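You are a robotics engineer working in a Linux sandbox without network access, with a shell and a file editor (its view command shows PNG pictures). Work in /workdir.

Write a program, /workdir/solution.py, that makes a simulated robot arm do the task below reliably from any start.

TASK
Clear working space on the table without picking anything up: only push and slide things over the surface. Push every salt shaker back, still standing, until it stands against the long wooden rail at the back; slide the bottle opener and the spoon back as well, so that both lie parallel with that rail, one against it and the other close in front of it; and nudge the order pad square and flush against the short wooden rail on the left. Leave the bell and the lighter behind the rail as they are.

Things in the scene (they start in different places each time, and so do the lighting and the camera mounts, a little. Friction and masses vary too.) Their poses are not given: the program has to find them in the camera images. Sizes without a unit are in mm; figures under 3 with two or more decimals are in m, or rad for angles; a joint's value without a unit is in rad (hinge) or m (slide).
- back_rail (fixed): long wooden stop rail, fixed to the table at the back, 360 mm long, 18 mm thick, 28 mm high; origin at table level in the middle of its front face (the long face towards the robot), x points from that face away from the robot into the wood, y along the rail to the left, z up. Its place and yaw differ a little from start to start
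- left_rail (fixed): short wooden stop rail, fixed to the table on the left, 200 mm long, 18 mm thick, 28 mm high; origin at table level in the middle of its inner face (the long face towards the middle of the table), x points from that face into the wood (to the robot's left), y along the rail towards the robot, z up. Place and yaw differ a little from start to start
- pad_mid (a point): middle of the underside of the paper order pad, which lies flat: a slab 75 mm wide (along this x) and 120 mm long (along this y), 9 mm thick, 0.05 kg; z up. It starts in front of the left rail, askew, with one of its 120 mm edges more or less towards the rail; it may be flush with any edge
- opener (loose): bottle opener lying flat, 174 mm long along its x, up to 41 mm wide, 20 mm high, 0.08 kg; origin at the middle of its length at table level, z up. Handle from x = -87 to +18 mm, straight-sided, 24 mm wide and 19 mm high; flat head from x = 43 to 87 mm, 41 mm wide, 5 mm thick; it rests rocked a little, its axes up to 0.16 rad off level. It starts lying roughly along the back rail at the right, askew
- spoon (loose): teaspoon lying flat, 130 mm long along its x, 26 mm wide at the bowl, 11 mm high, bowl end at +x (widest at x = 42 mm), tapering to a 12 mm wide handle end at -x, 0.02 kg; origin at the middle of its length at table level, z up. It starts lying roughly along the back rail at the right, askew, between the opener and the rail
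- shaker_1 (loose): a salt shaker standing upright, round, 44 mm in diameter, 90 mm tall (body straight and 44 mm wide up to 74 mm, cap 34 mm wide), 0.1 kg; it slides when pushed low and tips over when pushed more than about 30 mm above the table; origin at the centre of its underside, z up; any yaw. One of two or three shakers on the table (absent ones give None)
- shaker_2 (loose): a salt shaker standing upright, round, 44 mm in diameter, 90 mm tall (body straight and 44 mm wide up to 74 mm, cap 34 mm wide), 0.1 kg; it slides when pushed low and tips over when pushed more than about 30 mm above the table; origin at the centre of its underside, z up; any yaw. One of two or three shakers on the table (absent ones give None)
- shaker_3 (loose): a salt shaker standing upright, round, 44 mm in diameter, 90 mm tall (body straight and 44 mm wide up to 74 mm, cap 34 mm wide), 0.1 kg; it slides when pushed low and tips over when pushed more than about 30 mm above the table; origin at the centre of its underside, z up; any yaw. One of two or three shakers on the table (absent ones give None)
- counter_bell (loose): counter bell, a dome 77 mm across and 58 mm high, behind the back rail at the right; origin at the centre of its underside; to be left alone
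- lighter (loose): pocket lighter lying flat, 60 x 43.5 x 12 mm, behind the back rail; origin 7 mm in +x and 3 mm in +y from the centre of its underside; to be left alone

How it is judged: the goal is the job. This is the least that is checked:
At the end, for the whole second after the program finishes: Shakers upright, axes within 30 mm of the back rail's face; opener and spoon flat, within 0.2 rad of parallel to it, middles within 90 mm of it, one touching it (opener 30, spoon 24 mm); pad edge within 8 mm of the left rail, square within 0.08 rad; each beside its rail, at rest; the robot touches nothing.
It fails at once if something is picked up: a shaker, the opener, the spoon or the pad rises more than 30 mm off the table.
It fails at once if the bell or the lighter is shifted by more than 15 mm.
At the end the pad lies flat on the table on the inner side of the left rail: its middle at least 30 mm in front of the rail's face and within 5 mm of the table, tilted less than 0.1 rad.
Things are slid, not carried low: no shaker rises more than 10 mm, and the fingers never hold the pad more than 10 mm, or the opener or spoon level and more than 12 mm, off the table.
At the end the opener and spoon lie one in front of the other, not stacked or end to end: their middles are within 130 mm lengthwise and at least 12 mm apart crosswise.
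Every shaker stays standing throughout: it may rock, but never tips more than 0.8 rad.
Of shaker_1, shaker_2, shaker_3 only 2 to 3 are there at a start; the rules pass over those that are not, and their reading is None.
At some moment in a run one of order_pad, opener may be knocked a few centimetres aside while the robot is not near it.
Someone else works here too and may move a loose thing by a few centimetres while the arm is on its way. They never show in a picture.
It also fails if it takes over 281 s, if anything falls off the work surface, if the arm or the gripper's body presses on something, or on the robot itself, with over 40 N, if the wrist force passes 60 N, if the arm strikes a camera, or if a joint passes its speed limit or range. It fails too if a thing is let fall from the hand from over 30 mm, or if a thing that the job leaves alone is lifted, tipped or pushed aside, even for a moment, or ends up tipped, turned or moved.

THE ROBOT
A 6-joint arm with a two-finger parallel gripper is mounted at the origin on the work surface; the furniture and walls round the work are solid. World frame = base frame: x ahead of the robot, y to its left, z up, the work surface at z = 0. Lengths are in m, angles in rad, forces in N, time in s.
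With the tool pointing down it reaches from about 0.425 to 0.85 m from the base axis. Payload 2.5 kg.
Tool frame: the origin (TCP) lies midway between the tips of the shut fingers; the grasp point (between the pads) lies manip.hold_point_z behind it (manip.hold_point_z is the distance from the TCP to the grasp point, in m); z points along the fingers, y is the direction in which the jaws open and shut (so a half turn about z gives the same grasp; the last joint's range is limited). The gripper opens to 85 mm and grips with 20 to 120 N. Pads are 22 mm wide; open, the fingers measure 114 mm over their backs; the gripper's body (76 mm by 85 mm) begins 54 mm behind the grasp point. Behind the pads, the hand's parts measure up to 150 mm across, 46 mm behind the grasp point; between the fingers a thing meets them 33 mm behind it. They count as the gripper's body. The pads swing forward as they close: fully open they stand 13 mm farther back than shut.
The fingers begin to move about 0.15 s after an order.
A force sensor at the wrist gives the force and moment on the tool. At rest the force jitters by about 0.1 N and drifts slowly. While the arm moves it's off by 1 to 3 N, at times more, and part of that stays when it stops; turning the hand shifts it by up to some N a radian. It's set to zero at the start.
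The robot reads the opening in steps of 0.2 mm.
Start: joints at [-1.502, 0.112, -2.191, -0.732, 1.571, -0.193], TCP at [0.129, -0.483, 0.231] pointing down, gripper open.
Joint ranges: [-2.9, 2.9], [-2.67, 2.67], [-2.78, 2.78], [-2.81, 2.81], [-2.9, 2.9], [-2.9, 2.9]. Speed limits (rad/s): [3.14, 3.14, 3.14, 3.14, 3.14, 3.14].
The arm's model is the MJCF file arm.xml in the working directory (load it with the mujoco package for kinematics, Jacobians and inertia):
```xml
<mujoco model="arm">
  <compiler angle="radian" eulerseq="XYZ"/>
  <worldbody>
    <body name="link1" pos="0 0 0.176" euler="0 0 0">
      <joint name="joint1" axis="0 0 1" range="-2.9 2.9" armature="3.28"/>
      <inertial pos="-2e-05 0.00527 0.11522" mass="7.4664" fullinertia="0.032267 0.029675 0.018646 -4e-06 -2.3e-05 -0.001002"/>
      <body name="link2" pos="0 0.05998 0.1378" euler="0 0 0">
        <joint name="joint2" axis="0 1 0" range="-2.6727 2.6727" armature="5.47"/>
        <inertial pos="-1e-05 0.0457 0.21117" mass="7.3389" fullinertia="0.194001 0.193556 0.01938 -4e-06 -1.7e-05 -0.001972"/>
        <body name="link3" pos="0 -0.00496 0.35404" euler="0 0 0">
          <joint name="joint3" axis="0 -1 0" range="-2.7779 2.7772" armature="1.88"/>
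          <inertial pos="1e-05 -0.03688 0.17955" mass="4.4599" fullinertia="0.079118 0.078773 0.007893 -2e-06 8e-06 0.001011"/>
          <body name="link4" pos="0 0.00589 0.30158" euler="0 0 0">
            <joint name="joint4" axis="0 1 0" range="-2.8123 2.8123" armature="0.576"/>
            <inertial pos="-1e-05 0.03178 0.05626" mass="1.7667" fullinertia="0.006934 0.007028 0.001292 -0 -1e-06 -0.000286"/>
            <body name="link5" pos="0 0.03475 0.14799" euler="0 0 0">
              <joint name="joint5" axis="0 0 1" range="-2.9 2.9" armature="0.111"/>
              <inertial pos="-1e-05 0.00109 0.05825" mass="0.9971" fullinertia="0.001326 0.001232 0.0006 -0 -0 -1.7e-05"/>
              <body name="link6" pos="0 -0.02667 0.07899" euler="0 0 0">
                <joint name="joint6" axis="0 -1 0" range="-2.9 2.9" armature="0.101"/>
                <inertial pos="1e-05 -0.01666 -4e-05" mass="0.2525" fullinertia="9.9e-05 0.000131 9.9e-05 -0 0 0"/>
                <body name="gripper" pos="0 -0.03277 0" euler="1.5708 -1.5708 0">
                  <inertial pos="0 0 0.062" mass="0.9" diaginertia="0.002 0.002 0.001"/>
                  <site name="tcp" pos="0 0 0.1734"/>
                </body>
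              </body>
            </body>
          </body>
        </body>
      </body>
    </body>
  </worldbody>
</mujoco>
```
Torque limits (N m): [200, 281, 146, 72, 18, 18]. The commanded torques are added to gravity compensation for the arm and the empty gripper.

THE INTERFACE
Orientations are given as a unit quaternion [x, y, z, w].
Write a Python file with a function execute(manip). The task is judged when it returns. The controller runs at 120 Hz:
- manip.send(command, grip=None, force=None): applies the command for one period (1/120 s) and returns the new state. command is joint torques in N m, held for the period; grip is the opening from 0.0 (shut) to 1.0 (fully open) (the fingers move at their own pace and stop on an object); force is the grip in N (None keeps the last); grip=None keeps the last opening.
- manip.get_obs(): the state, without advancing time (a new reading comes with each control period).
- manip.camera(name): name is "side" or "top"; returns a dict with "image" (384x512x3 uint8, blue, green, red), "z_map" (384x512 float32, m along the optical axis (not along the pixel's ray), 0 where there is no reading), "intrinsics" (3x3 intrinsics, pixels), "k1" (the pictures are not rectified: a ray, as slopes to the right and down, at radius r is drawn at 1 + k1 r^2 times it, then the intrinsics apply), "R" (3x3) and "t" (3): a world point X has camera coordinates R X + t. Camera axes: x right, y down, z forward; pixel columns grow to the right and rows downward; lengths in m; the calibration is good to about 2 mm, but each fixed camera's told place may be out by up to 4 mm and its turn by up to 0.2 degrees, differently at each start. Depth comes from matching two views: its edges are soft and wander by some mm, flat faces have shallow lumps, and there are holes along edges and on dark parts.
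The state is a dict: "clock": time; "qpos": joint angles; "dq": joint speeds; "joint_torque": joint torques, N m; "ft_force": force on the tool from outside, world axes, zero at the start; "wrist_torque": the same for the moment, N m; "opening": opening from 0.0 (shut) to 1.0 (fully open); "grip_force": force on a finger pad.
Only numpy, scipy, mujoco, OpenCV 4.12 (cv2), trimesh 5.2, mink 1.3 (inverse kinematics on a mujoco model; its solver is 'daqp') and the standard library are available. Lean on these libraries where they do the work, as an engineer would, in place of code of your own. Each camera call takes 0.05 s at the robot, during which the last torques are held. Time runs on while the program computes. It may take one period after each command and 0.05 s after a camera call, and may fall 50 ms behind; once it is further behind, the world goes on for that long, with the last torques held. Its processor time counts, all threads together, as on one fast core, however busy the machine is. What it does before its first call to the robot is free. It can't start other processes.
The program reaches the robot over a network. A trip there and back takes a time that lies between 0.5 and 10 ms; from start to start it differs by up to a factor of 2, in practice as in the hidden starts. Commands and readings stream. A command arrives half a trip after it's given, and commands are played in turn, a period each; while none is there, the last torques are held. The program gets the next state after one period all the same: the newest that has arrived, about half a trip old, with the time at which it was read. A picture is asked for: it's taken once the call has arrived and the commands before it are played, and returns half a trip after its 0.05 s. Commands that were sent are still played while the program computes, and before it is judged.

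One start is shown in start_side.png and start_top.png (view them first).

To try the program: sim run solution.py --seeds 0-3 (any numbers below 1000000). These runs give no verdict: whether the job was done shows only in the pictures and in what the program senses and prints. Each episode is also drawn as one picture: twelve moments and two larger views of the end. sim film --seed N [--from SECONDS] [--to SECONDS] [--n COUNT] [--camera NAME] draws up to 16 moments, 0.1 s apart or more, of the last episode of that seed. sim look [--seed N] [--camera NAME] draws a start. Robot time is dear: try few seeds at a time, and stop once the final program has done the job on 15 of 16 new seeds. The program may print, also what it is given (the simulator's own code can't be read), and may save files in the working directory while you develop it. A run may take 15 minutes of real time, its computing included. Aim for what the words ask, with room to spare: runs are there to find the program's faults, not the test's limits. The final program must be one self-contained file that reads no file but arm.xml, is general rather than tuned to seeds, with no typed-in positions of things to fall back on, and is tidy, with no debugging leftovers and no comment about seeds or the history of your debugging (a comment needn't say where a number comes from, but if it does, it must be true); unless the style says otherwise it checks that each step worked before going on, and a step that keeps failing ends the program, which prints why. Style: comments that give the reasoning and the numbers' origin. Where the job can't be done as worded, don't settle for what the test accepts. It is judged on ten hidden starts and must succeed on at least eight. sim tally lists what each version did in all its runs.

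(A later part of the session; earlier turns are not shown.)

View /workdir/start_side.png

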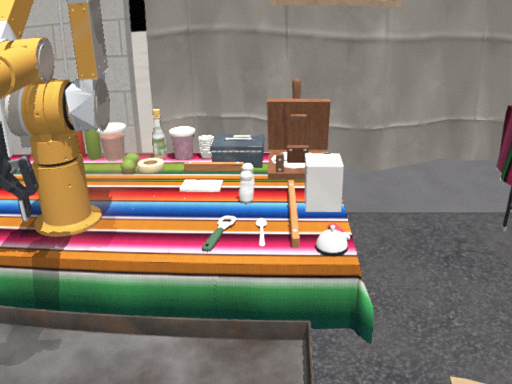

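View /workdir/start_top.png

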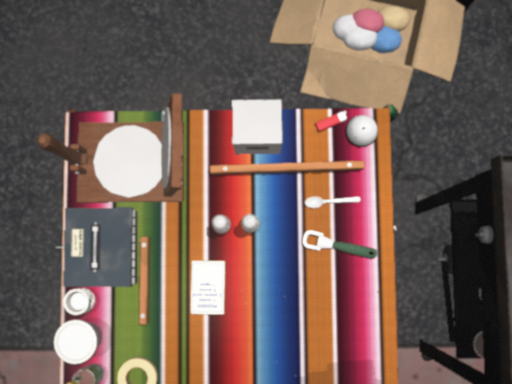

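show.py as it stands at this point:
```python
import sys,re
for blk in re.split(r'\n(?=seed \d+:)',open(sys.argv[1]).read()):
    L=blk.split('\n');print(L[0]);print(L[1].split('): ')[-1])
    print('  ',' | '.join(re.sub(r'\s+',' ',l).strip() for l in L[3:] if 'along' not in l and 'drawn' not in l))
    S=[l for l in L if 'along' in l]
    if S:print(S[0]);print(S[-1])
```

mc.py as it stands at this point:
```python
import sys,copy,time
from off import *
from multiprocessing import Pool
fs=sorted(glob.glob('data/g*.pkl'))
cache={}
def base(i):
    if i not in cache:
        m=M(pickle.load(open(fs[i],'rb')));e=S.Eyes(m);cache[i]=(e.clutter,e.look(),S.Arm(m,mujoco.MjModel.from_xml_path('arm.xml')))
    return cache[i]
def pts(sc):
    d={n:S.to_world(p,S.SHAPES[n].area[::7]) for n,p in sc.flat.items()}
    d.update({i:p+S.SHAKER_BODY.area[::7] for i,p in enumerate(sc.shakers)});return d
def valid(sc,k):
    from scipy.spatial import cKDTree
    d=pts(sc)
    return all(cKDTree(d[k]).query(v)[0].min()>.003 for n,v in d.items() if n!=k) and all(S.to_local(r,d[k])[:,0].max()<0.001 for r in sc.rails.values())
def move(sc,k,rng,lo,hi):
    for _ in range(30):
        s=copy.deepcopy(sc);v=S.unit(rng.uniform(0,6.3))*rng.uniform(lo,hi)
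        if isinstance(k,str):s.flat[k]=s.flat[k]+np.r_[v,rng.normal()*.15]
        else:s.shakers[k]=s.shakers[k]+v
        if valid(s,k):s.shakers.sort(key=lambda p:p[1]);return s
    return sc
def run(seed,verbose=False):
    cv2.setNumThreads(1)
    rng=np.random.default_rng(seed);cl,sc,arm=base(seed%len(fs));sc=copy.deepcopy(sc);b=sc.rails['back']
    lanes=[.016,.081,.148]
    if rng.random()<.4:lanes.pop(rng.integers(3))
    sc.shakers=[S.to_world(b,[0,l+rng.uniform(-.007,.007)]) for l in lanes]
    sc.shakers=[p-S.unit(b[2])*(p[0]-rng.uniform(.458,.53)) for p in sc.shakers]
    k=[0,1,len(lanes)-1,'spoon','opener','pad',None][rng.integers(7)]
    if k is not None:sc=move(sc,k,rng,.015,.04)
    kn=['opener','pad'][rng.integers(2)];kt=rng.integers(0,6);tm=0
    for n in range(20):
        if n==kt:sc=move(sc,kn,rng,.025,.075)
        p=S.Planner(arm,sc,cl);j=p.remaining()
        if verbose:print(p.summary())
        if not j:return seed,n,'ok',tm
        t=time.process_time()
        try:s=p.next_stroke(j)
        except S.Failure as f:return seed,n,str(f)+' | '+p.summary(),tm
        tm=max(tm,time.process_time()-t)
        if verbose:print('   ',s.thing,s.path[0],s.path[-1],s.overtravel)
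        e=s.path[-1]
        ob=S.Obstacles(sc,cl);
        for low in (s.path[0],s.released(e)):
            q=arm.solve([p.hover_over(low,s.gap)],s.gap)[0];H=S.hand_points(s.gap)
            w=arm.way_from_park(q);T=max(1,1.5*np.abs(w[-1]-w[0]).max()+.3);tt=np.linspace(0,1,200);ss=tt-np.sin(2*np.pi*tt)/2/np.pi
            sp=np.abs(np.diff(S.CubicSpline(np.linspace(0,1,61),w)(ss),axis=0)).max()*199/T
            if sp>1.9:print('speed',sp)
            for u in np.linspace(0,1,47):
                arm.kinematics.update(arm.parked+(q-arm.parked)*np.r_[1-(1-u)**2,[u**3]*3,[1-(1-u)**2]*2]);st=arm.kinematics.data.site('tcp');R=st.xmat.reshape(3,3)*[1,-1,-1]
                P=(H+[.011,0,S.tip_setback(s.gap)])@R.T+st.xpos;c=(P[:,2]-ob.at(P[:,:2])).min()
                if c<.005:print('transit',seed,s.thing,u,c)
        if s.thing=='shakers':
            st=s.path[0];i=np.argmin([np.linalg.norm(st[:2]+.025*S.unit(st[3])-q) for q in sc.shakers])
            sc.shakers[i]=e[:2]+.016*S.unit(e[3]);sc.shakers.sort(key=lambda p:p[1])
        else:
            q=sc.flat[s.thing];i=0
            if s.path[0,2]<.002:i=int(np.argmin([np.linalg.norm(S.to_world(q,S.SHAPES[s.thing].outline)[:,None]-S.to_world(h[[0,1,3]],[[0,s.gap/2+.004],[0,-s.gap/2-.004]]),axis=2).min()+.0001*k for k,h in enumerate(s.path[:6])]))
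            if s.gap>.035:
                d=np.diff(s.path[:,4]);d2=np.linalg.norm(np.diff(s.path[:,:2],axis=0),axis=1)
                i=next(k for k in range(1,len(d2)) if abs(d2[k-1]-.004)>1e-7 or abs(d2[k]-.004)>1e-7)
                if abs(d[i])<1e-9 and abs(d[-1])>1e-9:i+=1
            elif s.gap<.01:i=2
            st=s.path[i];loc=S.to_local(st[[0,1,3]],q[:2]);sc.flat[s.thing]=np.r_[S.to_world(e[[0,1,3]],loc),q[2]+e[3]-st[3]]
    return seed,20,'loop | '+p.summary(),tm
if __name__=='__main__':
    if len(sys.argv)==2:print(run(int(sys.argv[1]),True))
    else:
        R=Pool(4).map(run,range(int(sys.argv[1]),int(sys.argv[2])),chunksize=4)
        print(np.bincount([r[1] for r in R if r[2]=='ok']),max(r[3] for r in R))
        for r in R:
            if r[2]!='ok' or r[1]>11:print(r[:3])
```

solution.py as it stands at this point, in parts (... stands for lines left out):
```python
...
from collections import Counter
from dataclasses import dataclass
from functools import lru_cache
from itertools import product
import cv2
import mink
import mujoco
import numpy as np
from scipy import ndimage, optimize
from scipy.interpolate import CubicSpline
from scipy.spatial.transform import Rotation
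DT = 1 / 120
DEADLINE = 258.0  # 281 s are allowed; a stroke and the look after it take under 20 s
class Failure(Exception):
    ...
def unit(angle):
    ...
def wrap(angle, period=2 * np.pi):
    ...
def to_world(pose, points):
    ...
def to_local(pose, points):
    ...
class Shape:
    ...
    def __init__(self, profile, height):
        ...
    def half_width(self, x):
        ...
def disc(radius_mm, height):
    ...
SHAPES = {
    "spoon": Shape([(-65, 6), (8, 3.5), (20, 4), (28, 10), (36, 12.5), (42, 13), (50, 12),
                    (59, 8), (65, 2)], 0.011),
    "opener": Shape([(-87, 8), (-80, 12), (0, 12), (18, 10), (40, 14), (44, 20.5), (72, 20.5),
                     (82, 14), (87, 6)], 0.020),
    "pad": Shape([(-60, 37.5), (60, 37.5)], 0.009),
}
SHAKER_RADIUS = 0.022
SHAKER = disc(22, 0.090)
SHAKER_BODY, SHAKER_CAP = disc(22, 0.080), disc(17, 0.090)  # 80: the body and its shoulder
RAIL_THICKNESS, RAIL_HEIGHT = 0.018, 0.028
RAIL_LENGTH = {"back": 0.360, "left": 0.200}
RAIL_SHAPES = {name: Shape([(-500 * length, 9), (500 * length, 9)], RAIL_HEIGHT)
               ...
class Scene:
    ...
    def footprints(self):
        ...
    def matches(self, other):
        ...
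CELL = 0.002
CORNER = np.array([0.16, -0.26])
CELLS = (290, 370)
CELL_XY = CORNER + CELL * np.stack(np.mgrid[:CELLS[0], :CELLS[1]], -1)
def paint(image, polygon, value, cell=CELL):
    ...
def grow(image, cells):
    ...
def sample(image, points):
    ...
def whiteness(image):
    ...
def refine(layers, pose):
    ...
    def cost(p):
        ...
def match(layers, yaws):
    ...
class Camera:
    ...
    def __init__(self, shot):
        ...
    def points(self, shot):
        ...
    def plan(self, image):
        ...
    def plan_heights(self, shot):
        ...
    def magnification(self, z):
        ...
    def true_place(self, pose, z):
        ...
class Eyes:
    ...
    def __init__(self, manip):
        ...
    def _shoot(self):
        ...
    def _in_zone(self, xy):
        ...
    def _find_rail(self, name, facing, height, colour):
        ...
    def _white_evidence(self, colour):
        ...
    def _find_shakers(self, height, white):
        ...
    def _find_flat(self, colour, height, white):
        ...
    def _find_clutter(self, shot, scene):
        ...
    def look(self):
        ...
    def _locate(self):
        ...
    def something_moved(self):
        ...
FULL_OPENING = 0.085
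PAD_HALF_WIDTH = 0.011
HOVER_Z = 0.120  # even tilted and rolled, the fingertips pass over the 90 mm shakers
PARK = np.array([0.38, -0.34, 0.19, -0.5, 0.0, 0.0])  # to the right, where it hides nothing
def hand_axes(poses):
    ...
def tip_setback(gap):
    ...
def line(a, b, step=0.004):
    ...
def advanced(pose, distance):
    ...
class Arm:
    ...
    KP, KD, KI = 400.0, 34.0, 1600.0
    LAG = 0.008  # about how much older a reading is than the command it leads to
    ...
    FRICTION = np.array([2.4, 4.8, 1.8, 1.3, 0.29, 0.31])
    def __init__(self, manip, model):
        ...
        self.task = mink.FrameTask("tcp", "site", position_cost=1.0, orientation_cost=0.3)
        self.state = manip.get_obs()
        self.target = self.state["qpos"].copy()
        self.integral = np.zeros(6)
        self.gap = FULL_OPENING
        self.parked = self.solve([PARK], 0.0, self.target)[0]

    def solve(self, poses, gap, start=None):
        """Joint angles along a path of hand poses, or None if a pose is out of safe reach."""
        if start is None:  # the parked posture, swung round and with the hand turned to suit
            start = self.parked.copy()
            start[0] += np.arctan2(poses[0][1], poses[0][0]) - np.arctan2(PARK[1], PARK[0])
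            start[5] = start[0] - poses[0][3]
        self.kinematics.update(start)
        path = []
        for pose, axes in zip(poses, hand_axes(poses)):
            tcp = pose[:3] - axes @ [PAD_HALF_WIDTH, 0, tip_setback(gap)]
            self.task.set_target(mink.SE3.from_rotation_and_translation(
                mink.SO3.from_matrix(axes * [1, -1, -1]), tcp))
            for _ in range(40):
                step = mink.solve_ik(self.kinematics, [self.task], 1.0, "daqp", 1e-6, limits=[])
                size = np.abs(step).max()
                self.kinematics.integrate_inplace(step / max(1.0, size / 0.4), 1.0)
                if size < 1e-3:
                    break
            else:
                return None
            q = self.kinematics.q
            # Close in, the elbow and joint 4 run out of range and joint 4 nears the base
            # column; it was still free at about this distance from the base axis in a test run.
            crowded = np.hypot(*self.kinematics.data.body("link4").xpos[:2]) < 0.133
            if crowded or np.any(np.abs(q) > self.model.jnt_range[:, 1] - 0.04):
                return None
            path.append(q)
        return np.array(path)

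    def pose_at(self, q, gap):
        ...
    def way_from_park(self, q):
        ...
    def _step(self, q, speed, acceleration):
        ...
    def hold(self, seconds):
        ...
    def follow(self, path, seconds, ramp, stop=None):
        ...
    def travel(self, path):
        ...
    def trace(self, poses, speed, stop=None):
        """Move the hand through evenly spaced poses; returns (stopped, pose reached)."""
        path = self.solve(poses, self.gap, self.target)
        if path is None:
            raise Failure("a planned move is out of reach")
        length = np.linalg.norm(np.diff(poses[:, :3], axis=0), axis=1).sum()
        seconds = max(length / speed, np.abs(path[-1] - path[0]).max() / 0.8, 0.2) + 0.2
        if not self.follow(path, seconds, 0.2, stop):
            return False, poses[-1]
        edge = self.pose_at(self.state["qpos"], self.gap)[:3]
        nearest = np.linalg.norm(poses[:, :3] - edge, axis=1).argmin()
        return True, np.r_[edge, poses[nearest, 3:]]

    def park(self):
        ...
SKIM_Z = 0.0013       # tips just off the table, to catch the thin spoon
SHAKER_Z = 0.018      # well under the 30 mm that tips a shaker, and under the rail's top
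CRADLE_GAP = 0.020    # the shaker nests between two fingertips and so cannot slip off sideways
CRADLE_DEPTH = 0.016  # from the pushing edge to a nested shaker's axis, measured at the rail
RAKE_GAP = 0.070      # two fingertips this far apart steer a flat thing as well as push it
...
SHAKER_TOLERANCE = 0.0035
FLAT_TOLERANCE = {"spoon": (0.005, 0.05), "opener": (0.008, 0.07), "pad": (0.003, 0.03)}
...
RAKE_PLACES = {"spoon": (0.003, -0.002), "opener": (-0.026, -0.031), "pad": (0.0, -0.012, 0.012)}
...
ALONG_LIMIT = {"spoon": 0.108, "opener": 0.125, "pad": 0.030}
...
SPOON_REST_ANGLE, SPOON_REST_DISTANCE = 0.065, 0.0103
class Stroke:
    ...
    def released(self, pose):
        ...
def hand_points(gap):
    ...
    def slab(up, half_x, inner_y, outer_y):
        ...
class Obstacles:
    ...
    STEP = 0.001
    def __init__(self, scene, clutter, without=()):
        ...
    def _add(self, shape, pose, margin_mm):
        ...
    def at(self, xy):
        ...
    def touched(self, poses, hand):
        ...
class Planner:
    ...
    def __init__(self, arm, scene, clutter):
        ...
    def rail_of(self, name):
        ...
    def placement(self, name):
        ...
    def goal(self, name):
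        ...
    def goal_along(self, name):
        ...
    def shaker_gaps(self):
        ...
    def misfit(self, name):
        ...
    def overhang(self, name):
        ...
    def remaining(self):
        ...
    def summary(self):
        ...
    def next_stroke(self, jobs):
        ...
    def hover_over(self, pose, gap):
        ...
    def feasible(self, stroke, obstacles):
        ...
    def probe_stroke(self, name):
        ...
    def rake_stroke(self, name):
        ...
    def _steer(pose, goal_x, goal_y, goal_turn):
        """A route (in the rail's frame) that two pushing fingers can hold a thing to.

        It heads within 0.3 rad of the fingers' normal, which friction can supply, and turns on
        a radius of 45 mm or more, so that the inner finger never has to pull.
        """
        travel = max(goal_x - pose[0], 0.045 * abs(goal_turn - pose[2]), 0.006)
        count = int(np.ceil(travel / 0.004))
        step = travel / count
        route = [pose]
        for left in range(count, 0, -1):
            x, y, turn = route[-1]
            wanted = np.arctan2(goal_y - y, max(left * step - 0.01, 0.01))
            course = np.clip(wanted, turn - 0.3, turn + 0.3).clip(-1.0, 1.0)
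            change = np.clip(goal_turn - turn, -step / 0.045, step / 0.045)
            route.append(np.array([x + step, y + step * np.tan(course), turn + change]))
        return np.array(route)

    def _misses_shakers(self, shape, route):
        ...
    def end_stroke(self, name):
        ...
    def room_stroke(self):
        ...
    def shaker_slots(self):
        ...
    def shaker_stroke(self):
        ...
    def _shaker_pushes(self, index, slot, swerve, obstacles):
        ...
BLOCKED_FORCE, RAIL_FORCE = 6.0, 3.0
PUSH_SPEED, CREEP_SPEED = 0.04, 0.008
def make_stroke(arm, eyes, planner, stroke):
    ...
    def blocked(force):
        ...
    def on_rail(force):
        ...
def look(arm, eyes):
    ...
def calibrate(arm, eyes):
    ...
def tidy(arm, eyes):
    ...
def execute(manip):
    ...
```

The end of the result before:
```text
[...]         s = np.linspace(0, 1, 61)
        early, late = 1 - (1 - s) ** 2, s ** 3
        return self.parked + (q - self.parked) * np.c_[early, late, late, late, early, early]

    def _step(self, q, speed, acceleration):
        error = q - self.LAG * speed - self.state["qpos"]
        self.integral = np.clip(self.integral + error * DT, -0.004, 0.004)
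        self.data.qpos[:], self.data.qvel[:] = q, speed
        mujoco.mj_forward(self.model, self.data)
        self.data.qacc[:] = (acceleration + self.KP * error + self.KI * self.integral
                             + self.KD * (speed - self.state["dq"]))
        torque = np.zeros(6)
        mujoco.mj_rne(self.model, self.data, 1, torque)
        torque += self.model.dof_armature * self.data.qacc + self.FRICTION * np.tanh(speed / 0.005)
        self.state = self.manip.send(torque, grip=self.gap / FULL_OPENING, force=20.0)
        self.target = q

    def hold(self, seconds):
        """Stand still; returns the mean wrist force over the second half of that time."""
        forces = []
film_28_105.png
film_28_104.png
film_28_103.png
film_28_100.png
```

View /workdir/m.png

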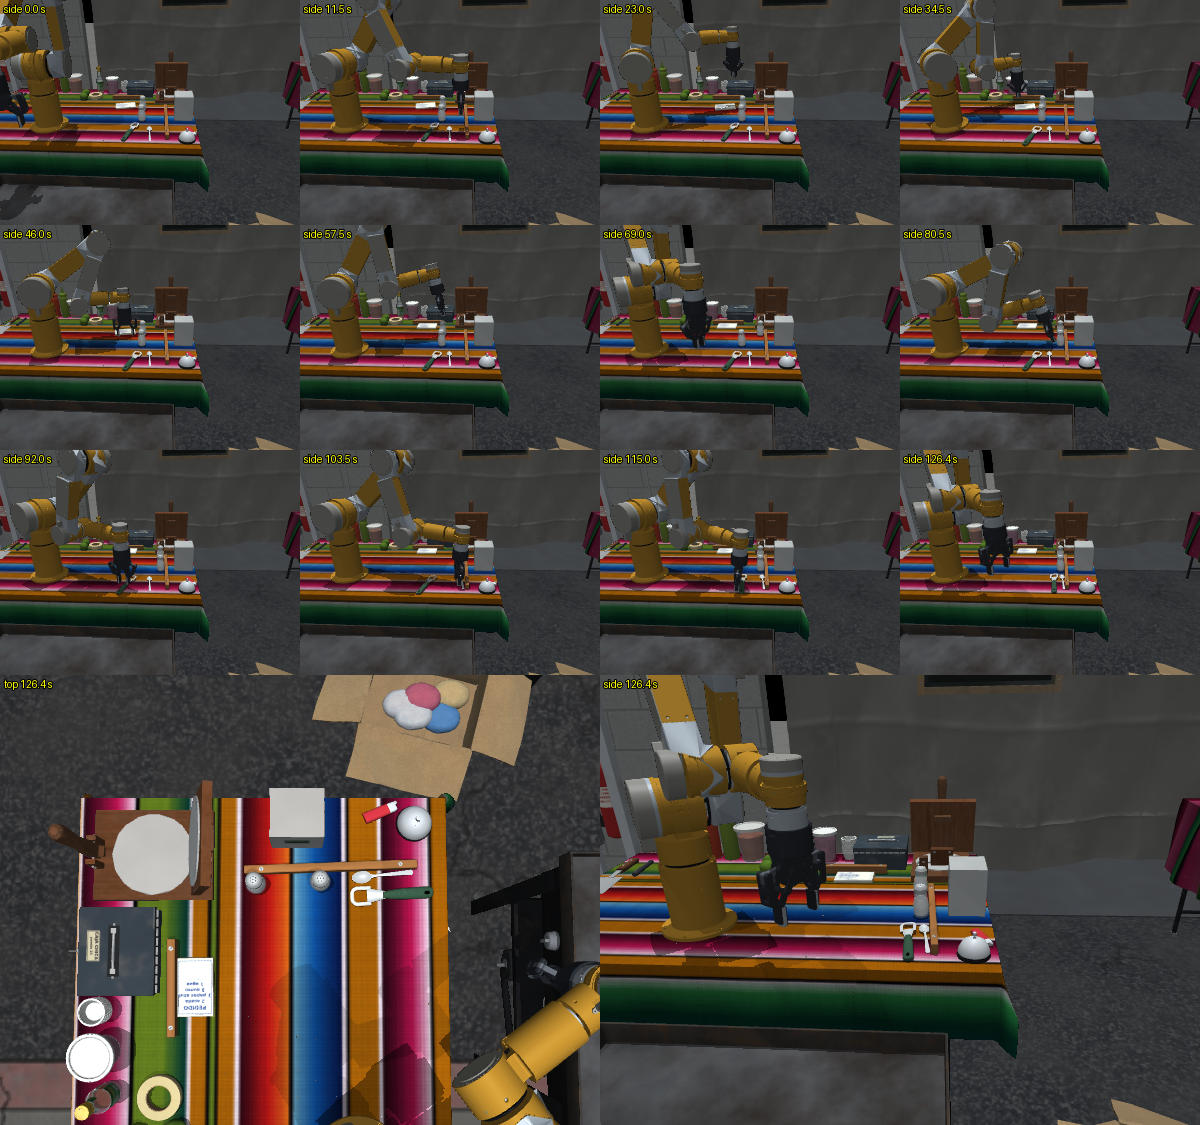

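```bash
cd /workdir; md5sum solution.py; sim run solution.py --seeds 200-203 > f1.log; python show.py f1.log; if [ $(grep -c "done: every" f1.log) -eq 4 ]; then sim run solution.py --seeds 204-207 > f2.log; python show.py f2.log; fi
```

```text
b6292c1270cec36313d54e68cddb49e7  solution.py
seed 200: ran (101.33 s, 10.82 s of it while the program computed)
{'wrist_N': 3.7, 'joint_speed': 0.54}
   12.3 s back rail: met the rail | 24.7 s left rail: met the rail | camera error +2.2, +3.2 mm | 38.0 s spoon: met the rail | 50.4 s opener: pushed | 63.7 s pad: met the rail | 78.7 s shakers: met the rail | 92.4 s shakers: met the rail | done: everything is in place
     27.6 s  spoon 72.6 mm, -126 along, +0.201 rad; opener 178.5 mm, -127 along, -0.208 rad; pad 121.6 mm, +22 along, -0.205 rad; shakers 136.5 (+7), 98.5 (+145)
     98.9 s  spoon 10.0 mm, -107 along, +0.072 rad; opener 51.9 mm, -125 along, +0.023 rad; pad 36.2 mm, +23 along, +0.013 rad; shakers 21.4 (+5), 20.9 (+145)
seed 201: ran (123.92 s, 12.82 s of it while the program computed)
{'wrist_N': 3.98, 'joint_speed': 0.55}; upsets: ['opener knocked at 11.7 s']
   12.1 s back rail: met the rail | 23.8 s left rail: met the rail | camera error -0.4, -2.0 mm | 37.3 s spoon: met the rail | 49.4 s opener: pushed | 61.8 s pad: met the rail | 76.2 s shakers: met the rail | 89.3 s shakers: pushed | 103.3 s shakers: met the rail | 115.1 s shakers: met the rail | done: everything is in place
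     26.7 s  spoon 84.9 mm, -127 along, -0.053 rad; opener 162.9 mm, -169 along, -0.203 rad; pad 90.4 mm, -18 along, +0.048 rad; shakers 94.2 (+13), 122.4 (+84), 109.4 (+146)
    121.5 s  spoon 10.4 mm, -108 along, +0.069 rad; opener 51.0 mm, -138 along, +0.025 rad; pad 35.9 mm, -17 along, -0.006 rad; shakers 21.7 (+12), 21.1 (+81), 21.8 (+146)
seed 202: ran (113.06 s, 11.62 s of it while the program computed)
{'wrist_N': 5.53, 'joint_speed': 0.48}; upsets: ['order_pad knocked at 33.7 s']
   11.7 s back rail: met the rail | 23.8 s left rail: met the rail | camera error -2.9, +0.8 mm | 37.1 s spoon: met the rail | 49.0 s opener: pushed | 59.7 s pad: met the rail | 71.7 s pad: met the rail | 83.8 s pad: met the rail | 95.8 s pad: met the rail | 107.7 s pad: met the rail | stopped: five strokes have brought the pad no nearer
     26.7 s  spoon 72.4 mm, -119 along, +0.078 rad; opener 164.4 mm, -123 along, -0.032 rad; pad 92.4 mm, +10 along, +0.220 rad; shakers 126.2 (+21), 130.7 (+86), 102.8 (+152)
    110.4 s  spoon 9.7 mm, -107 along, +0.071 rad; opener 51.8 mm, -124 along, +0.036 rad; pad 42.6 mm, +20 along, +0.095 rad; shakers 126.2 (+21), 130.7 (+86), 102.8 (+152)
seed 203: ran (108.02 s, 11.44 s of it while the program computed)
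{'wrist_N': 4.77, 'joint_speed': 0.55}; upsets: ['opener knocked at 14.7 s', 'order_pad was moved 23 mm at 16.3 s']
   12.2 s back rail: met the rail | 17.8 s left rail: something was moved | 30.7 s left rail: met the rail | camera error +0.8, -4.7 mm | 43.9 s spoon: met the rail | 56.6 s opener: pushed | 69.0 s pad: met the rail | 84.0 s shakers: met the rail | 99.1 s shakers: met the rail | done: everything is in place | 4 run | 
     33.6 s  spoon 71.2 mm, -132 along, +0.135 rad; opener 212.5 mm, -134 along, +0.472 rad; pad 78.3 mm, -9 along, -0.317 rad; shakers 123.0 (+80), 141.7 (+148)
    105.7 s  spoon 9.9 mm, -111 along, +0.067 rad; opener 51.8 mm, -122 along, +0.033 rad; pad 37.8 mm, -7 along, +0.007 rad; shakers 20.9 (+78), 20.7 (+149)
```

```bash
cd /workdir; awk '/^seed 202:/,/^seed 203:/' f1.log | cut -c1-200; cp pics/$(ls -t pics | grep _202 | head -1) m.png
```

View /workdir/m.png

```text
seed 202: ran (113.06 s, 11.62 s of it while the program computed)
  peaks (forces smoothed over 0.04 s; joint_speed as a share of its limit): {'wrist_N': 5.53, 'joint_speed': 0.48}; upsets: ['order_pad knocked at 33.7 s']
  printed:
     11.7 s  back rail: met the rail
     23.8 s  left rail: met the rail
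    camera error -2.9, +0.8 mm
     26.7 s  spoon 72.4 mm, -119 along, +0.078 rad; opener 164.4 mm, -123 along, -0.032 rad; pad 92.4 mm, +10 along, +0.220 rad; shakers 126.2 (+21), 130.7 (+86), 102.8 (+152)
     37.1 s  spoon: met the rail
     38.6 s  spoon 9.7 mm, -107 along, +0.072 rad; opener 164.3 mm, -123 along, -0.030 rad; pad 44.4 mm, +21 along, +0.130 rad; shakers 126.2 (+21), 130.8 (+85), 102.7 (+152)
     49.0 s  opener: pushed
     50.4 s  spoon 9.7 mm, -107 along, +0.072 rad; opener 51.9 mm, -124 along, +0.034 rad; pad 44.3 mm, +21 along, +0.121 rad; shakers 126.2 (+21), 130.7 (+86), 102.8 (+152)
     59.7 s  pad: met the rail
     62.4 s  spoon 9.7 mm, -107 along, +0.072 rad; opener 51.9 mm, -124 along, +0.033 rad; pad 43.1 mm, +21 along, +0.113 rad; shakers 126.2 (+21), 130.7 (+86), 102.8 (+152)
     71.7 s  pad: met the rail
     74.4 s  spoon 9.7 mm, -107 along, +0.071 rad; opener 51.8 mm, -124 along, +0.035 rad; pad 44.3 mm, +21 along, +0.116 rad; shakers 126.2 (+21), 130.7 (+86), 102.8 (+152)
     83.8 s  pad: met the rail
     86.5 s  spoon 9.7 mm, -107 along, +0.072 rad; opener 51.7 mm, -124 along, +0.038 rad; pad 43.1 mm, +21 along, +0.103 rad; shakers 126.2 (+21), 130.7 (+86), 102.8 (+152)
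     95.8 s  pad: met the rail
     98.5 s  spoon 9.7 mm, -107 along, +0.071 rad; opener 51.9 mm, -124 along, +0.032 rad; pad 42.7 mm, +20 along, +0.100 rad; shakers 126.2 (+21), 130.7 (+86), 102.8 (+152)
    107.7 s  pad: met the rail
    110.4 s  spoon 9.7 mm, -107 along, +0.071 rad; opener 51.8 mm, -124 along, +0.036 rad; pad 42.6 mm, +20 along, +0.095 rad; shakers 126.2 (+21), 130.7 (+86), 102.8 (+152)
    stopped: five strokes have brought the pad no nearer
seed 203: ran (108.02 s, 11.44 s of it while the program computed)
```

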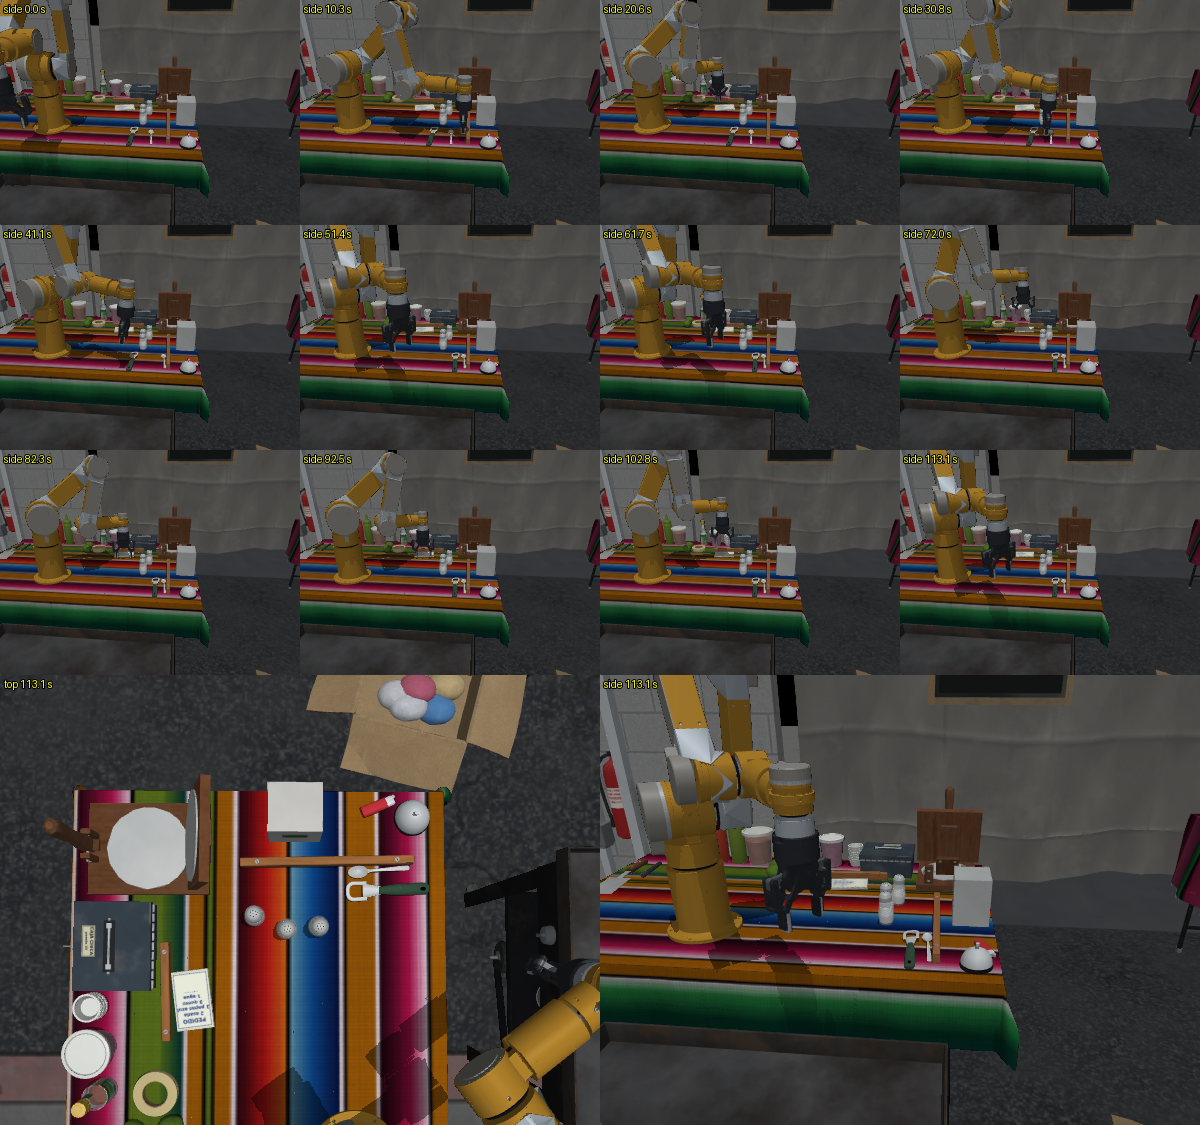

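```bash
cd /workdir; python - <<'E'
s=open('solution.py').read()
def rep(a,b):
    global s
    assert s.count(a)==1,(s.count(a),a); s=s.replace(a,b)
rep('''        travel = max(goal_x - pose[0], 0.045 * abs(goal_turn - pose[2]), 0.006)
''','''        skew = abs(goal_turn - pose[2])
        if goal_x - pose[0] < 0.065 * skew + 0.012:
            # No room to steer: an end, 60 to 65 mm from the middle, is about to meet the rail. So
            # come in square from farther back; one finger swings the other end round to it.
            pose = np.array([pose[0] - 0.055 * skew, pose[1], goal_turn])
        travel = max(goal_x - pose[0], 0.006)
''')
open('solution.py','w').write(s)
m=open('mc.py').read()
m=m.replace("            st=s.path[i];loc","""            if s.gap>.035 and np.ptp(s.path[:,3])<1e-9:
                r=p.rail_of(s.thing);d,a,t=p.placement(s.thing);gd,gt=p.goal(s.thing);sc.flat[s.thing]=np.r_[S.to_world(r,[-gd,a]),q[2]-t+gt];continue
            st=s.path[i];loc""")
open('mc.py','w').write(m)
E
export OMP_NUM_THREADS=1 OPENBLAS_NUM_THREADS=1; python mc.py 200 400 | cut -c1-200; sim run solution.py --seeds 202 > a.log; cut -c1-170 a.log
```

```text
transit 357 shakers 0.9347826086956521 -0.03968909839373
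[ 0  0  0  0  0 25 36 55 33 27 10  7  2  1  1] 0.36176236800000083
(226, 12, 'ok')
(273, 6, 'no safe stroke for: pad | spoon 10.3 mm, -116 along, +0.065 rad; opener 50.5 mm, -125 along, +0.000 rad; pad 37.5 mm, -79 along, +0.000 rad; shakers 22.0 (+18), 22.0 (+153)')
(325, 14, 'ok')
(367, 5, 'no safe stroke for: pad | spoon 10.3 mm, -108 along, +0.065 rad; opener 50.5 mm, -125 along, +0.000 rad; pad 36.6 mm, -82 along, -0.004 rad; shakers 22.0 (+84), 22.0 (+149)')
(376, 13, 'ok')
(390, 12, 'ok')
(391, 6, 'no safe stroke for: pad | spoon 10.3 mm, -108 along, +0.065 rad; opener 50.5 mm, -125 along, +0.000 rad; pad 37.5 mm, -79 along, -0.000 rad; shakers 22.0 (+82), 22.0 (+152)')
seed 202: ran (68.33 s, 7.83 s of it while the program computed)
  peaks (forces smoothed over 0.04 s; joint_speed as a share of its limit): {'wrist_N': 5.33, 'joint_speed': 0.52}; upsets: ['order_pad knocked at 33.7 s']
  printed:
     11.7 s  back rail: met the rail
     23.8 s  left rail: met the rail
    camera error -2.9, +0.8 mm
     26.7 s  spoon 72.4 mm, -119 along, +0.078 rad; opener 164.3 mm, -123 along, -0.029 rad; pad 92.1 mm, +10 along, +0.212 rad; shakers 126.2 (+21), 130.6 (+85), 102.8 (
     37.0 s  spoon: met the rail
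     38.5 s  spoon 9.7 mm, -107 along, +0.071 rad; opener 164.3 mm, -123 along, -0.030 rad; pad 44.3 mm, +21 along, +0.128 rad; shakers 126.2 (+21), 130.7 (+86), 102.7 (+
     48.9 s  opener: pushed
     50.3 s  spoon 9.7 mm, -107 along, +0.071 rad; opener 51.9 mm, -124 along, +0.033 rad; pad 44.8 mm, +21 along, +0.116 rad; shakers 126.2 (+21), 130.7 (+86), 102.8 (+1
     60.6 s  pad: met the rail
     63.3 s  spoon 9.7 mm, -107 along, +0.071 rad; opener 51.7 mm, -124 along, +0.036 rad; pad 36.3 mm, +17 along, -0.007 rad; shakers 126.2 (+21), 130.6 (+85), 102.7 (+1
    stopped: a planned move is out of reach
seed 202 drawn, picture: /workdir/pics/film_33_202.png
1 run
```

```bash
cd /workdir; python - <<'E'
s=open('solution.py').read()
def rep(a,b):
    global s
    assert s.count(a)==1,(s.count(a),a); s=s.replace(a,b)
rep('''    def solve(self, poses, gap, start=None):
        """Joint angles along a path of hand poses, or None if a pose is out of safe reach."""
''','''    def solve(self, poses, gap, start=None, slack=0.0):
        """Joint angles along a path of hand poses, or None if a pose is out of safe reach.

        Slack (rad) eases the limits, so that a move that passed planning is not refused when it
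        is made in finer steps or from a slightly different pose.
        """
''')
rep('''            crowded = np.hypot(*self.kinematics.data.body("link4").xpos[:2]) < 0.133
            if crowded or np.any(np.abs(q) > self.model.jnt_range[:, 1] - 0.04):
''','''            crowded = np.hypot(*self.kinematics.data.body("link4").xpos[:2]) < 0.135 - 0.2 * slack
            if crowded or np.any(np.abs(q) > self.model.jnt_range[:, 1] - 0.045 + slack):
''')
rep("path = self.solve(poses, self.gap, self.target)","path = self.solve(poses, self.gap, self.target, slack=0.02)")
open('solution.py','w').write(s)
m=open('mc.py').read()
m=m.replace("        ob=S.Obstacles(sc,cl);","""        h=p.hover_over(s.path[0],s.gap);q=arm.solve([h],s.gap);cl_=s.released(e)
        for seg in (S.line(h,s.path[0]),s.path,S.line(e,S.advanced(e,s.overtravel+1e-4)),S.line(e,cl_),S.line(cl_,p.hover_over(cl_,s.gap))):
            q=arm.solve(seg,s.gap,q[-1],slack=.02)
            if q is None:print('EXEC',seed,s.thing);break
        ob=S.Obstacles(sc,cl);""")
open('mc.py','w').write(m)
E
export OMP_NUM_THREADS=1 OPENBLAS_NUM_THREADS=1; python mc.py 0 300 | cut -c1-200; awk 'length>100{print FILENAME":"NR}' solution.py; sim run solution.py --seeds 202 > a.log; python show.py a.log
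```

```text
[ 0  0  0  0  0 33 47 83 53 49 19  6  4  3  0  1  0  0  0  1] 0.5116099279999986
(55, 12, 'ok')
(63, 19, 'ok')
(76, 15, 'ok')
(78, 12, 'ok')
(89, 13, 'ok')
(118, 12, 'ok')
(138, 13, 'ok')
(179, 13, 'ok')
(226, 12, 'ok')
(273, 6, 'no safe stroke for: pad | spoon 10.3 mm, -116 along, +0.065 rad; opener 50.5 mm, -125 along, +0.000 rad; pad 37.5 mm, -79 along, +0.000 rad; shakers 22.0 (+18), 22.0 (+153)')
seed 202: ran (122.2 s, 12.79 s of it while the program computed)
{'wrist_N': 4.88, 'joint_speed': 0.54}; upsets: ['order_pad knocked at 33.7 s']
   11.7 s back rail: met the rail | 23.7 s left rail: met the rail | camera error -2.8, +0.8 mm | 37.0 s spoon: met the rail | 48.9 s opener: pushed | 60.5 s pad: met the rail | 74.4 s shakers: met the rail | 87.0 s shakers: pushed | 101.0 s shakers: met the rail | 113.3 s shakers: met the rail | done: everything is in place | 1 run | 
     26.6 s  spoon 72.4 mm, -119 along, +0.078 rad; opener 164.2 mm, -123 along, -0.028 rad; pad 92.5 mm, +10 along, +0.215 rad; shakers 126.2 (+21), 130.7 (+86), 102.8 (+152)
    119.8 s  spoon 9.7 mm, -107 along, +0.071 rad; opener 51.8 mm, -124 along, +0.035 rad; pad 36.8 mm, +16 along, -0.003 rad; shakers 21.6 (+18), 22.0 (+84), 21.0 (+152)
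```

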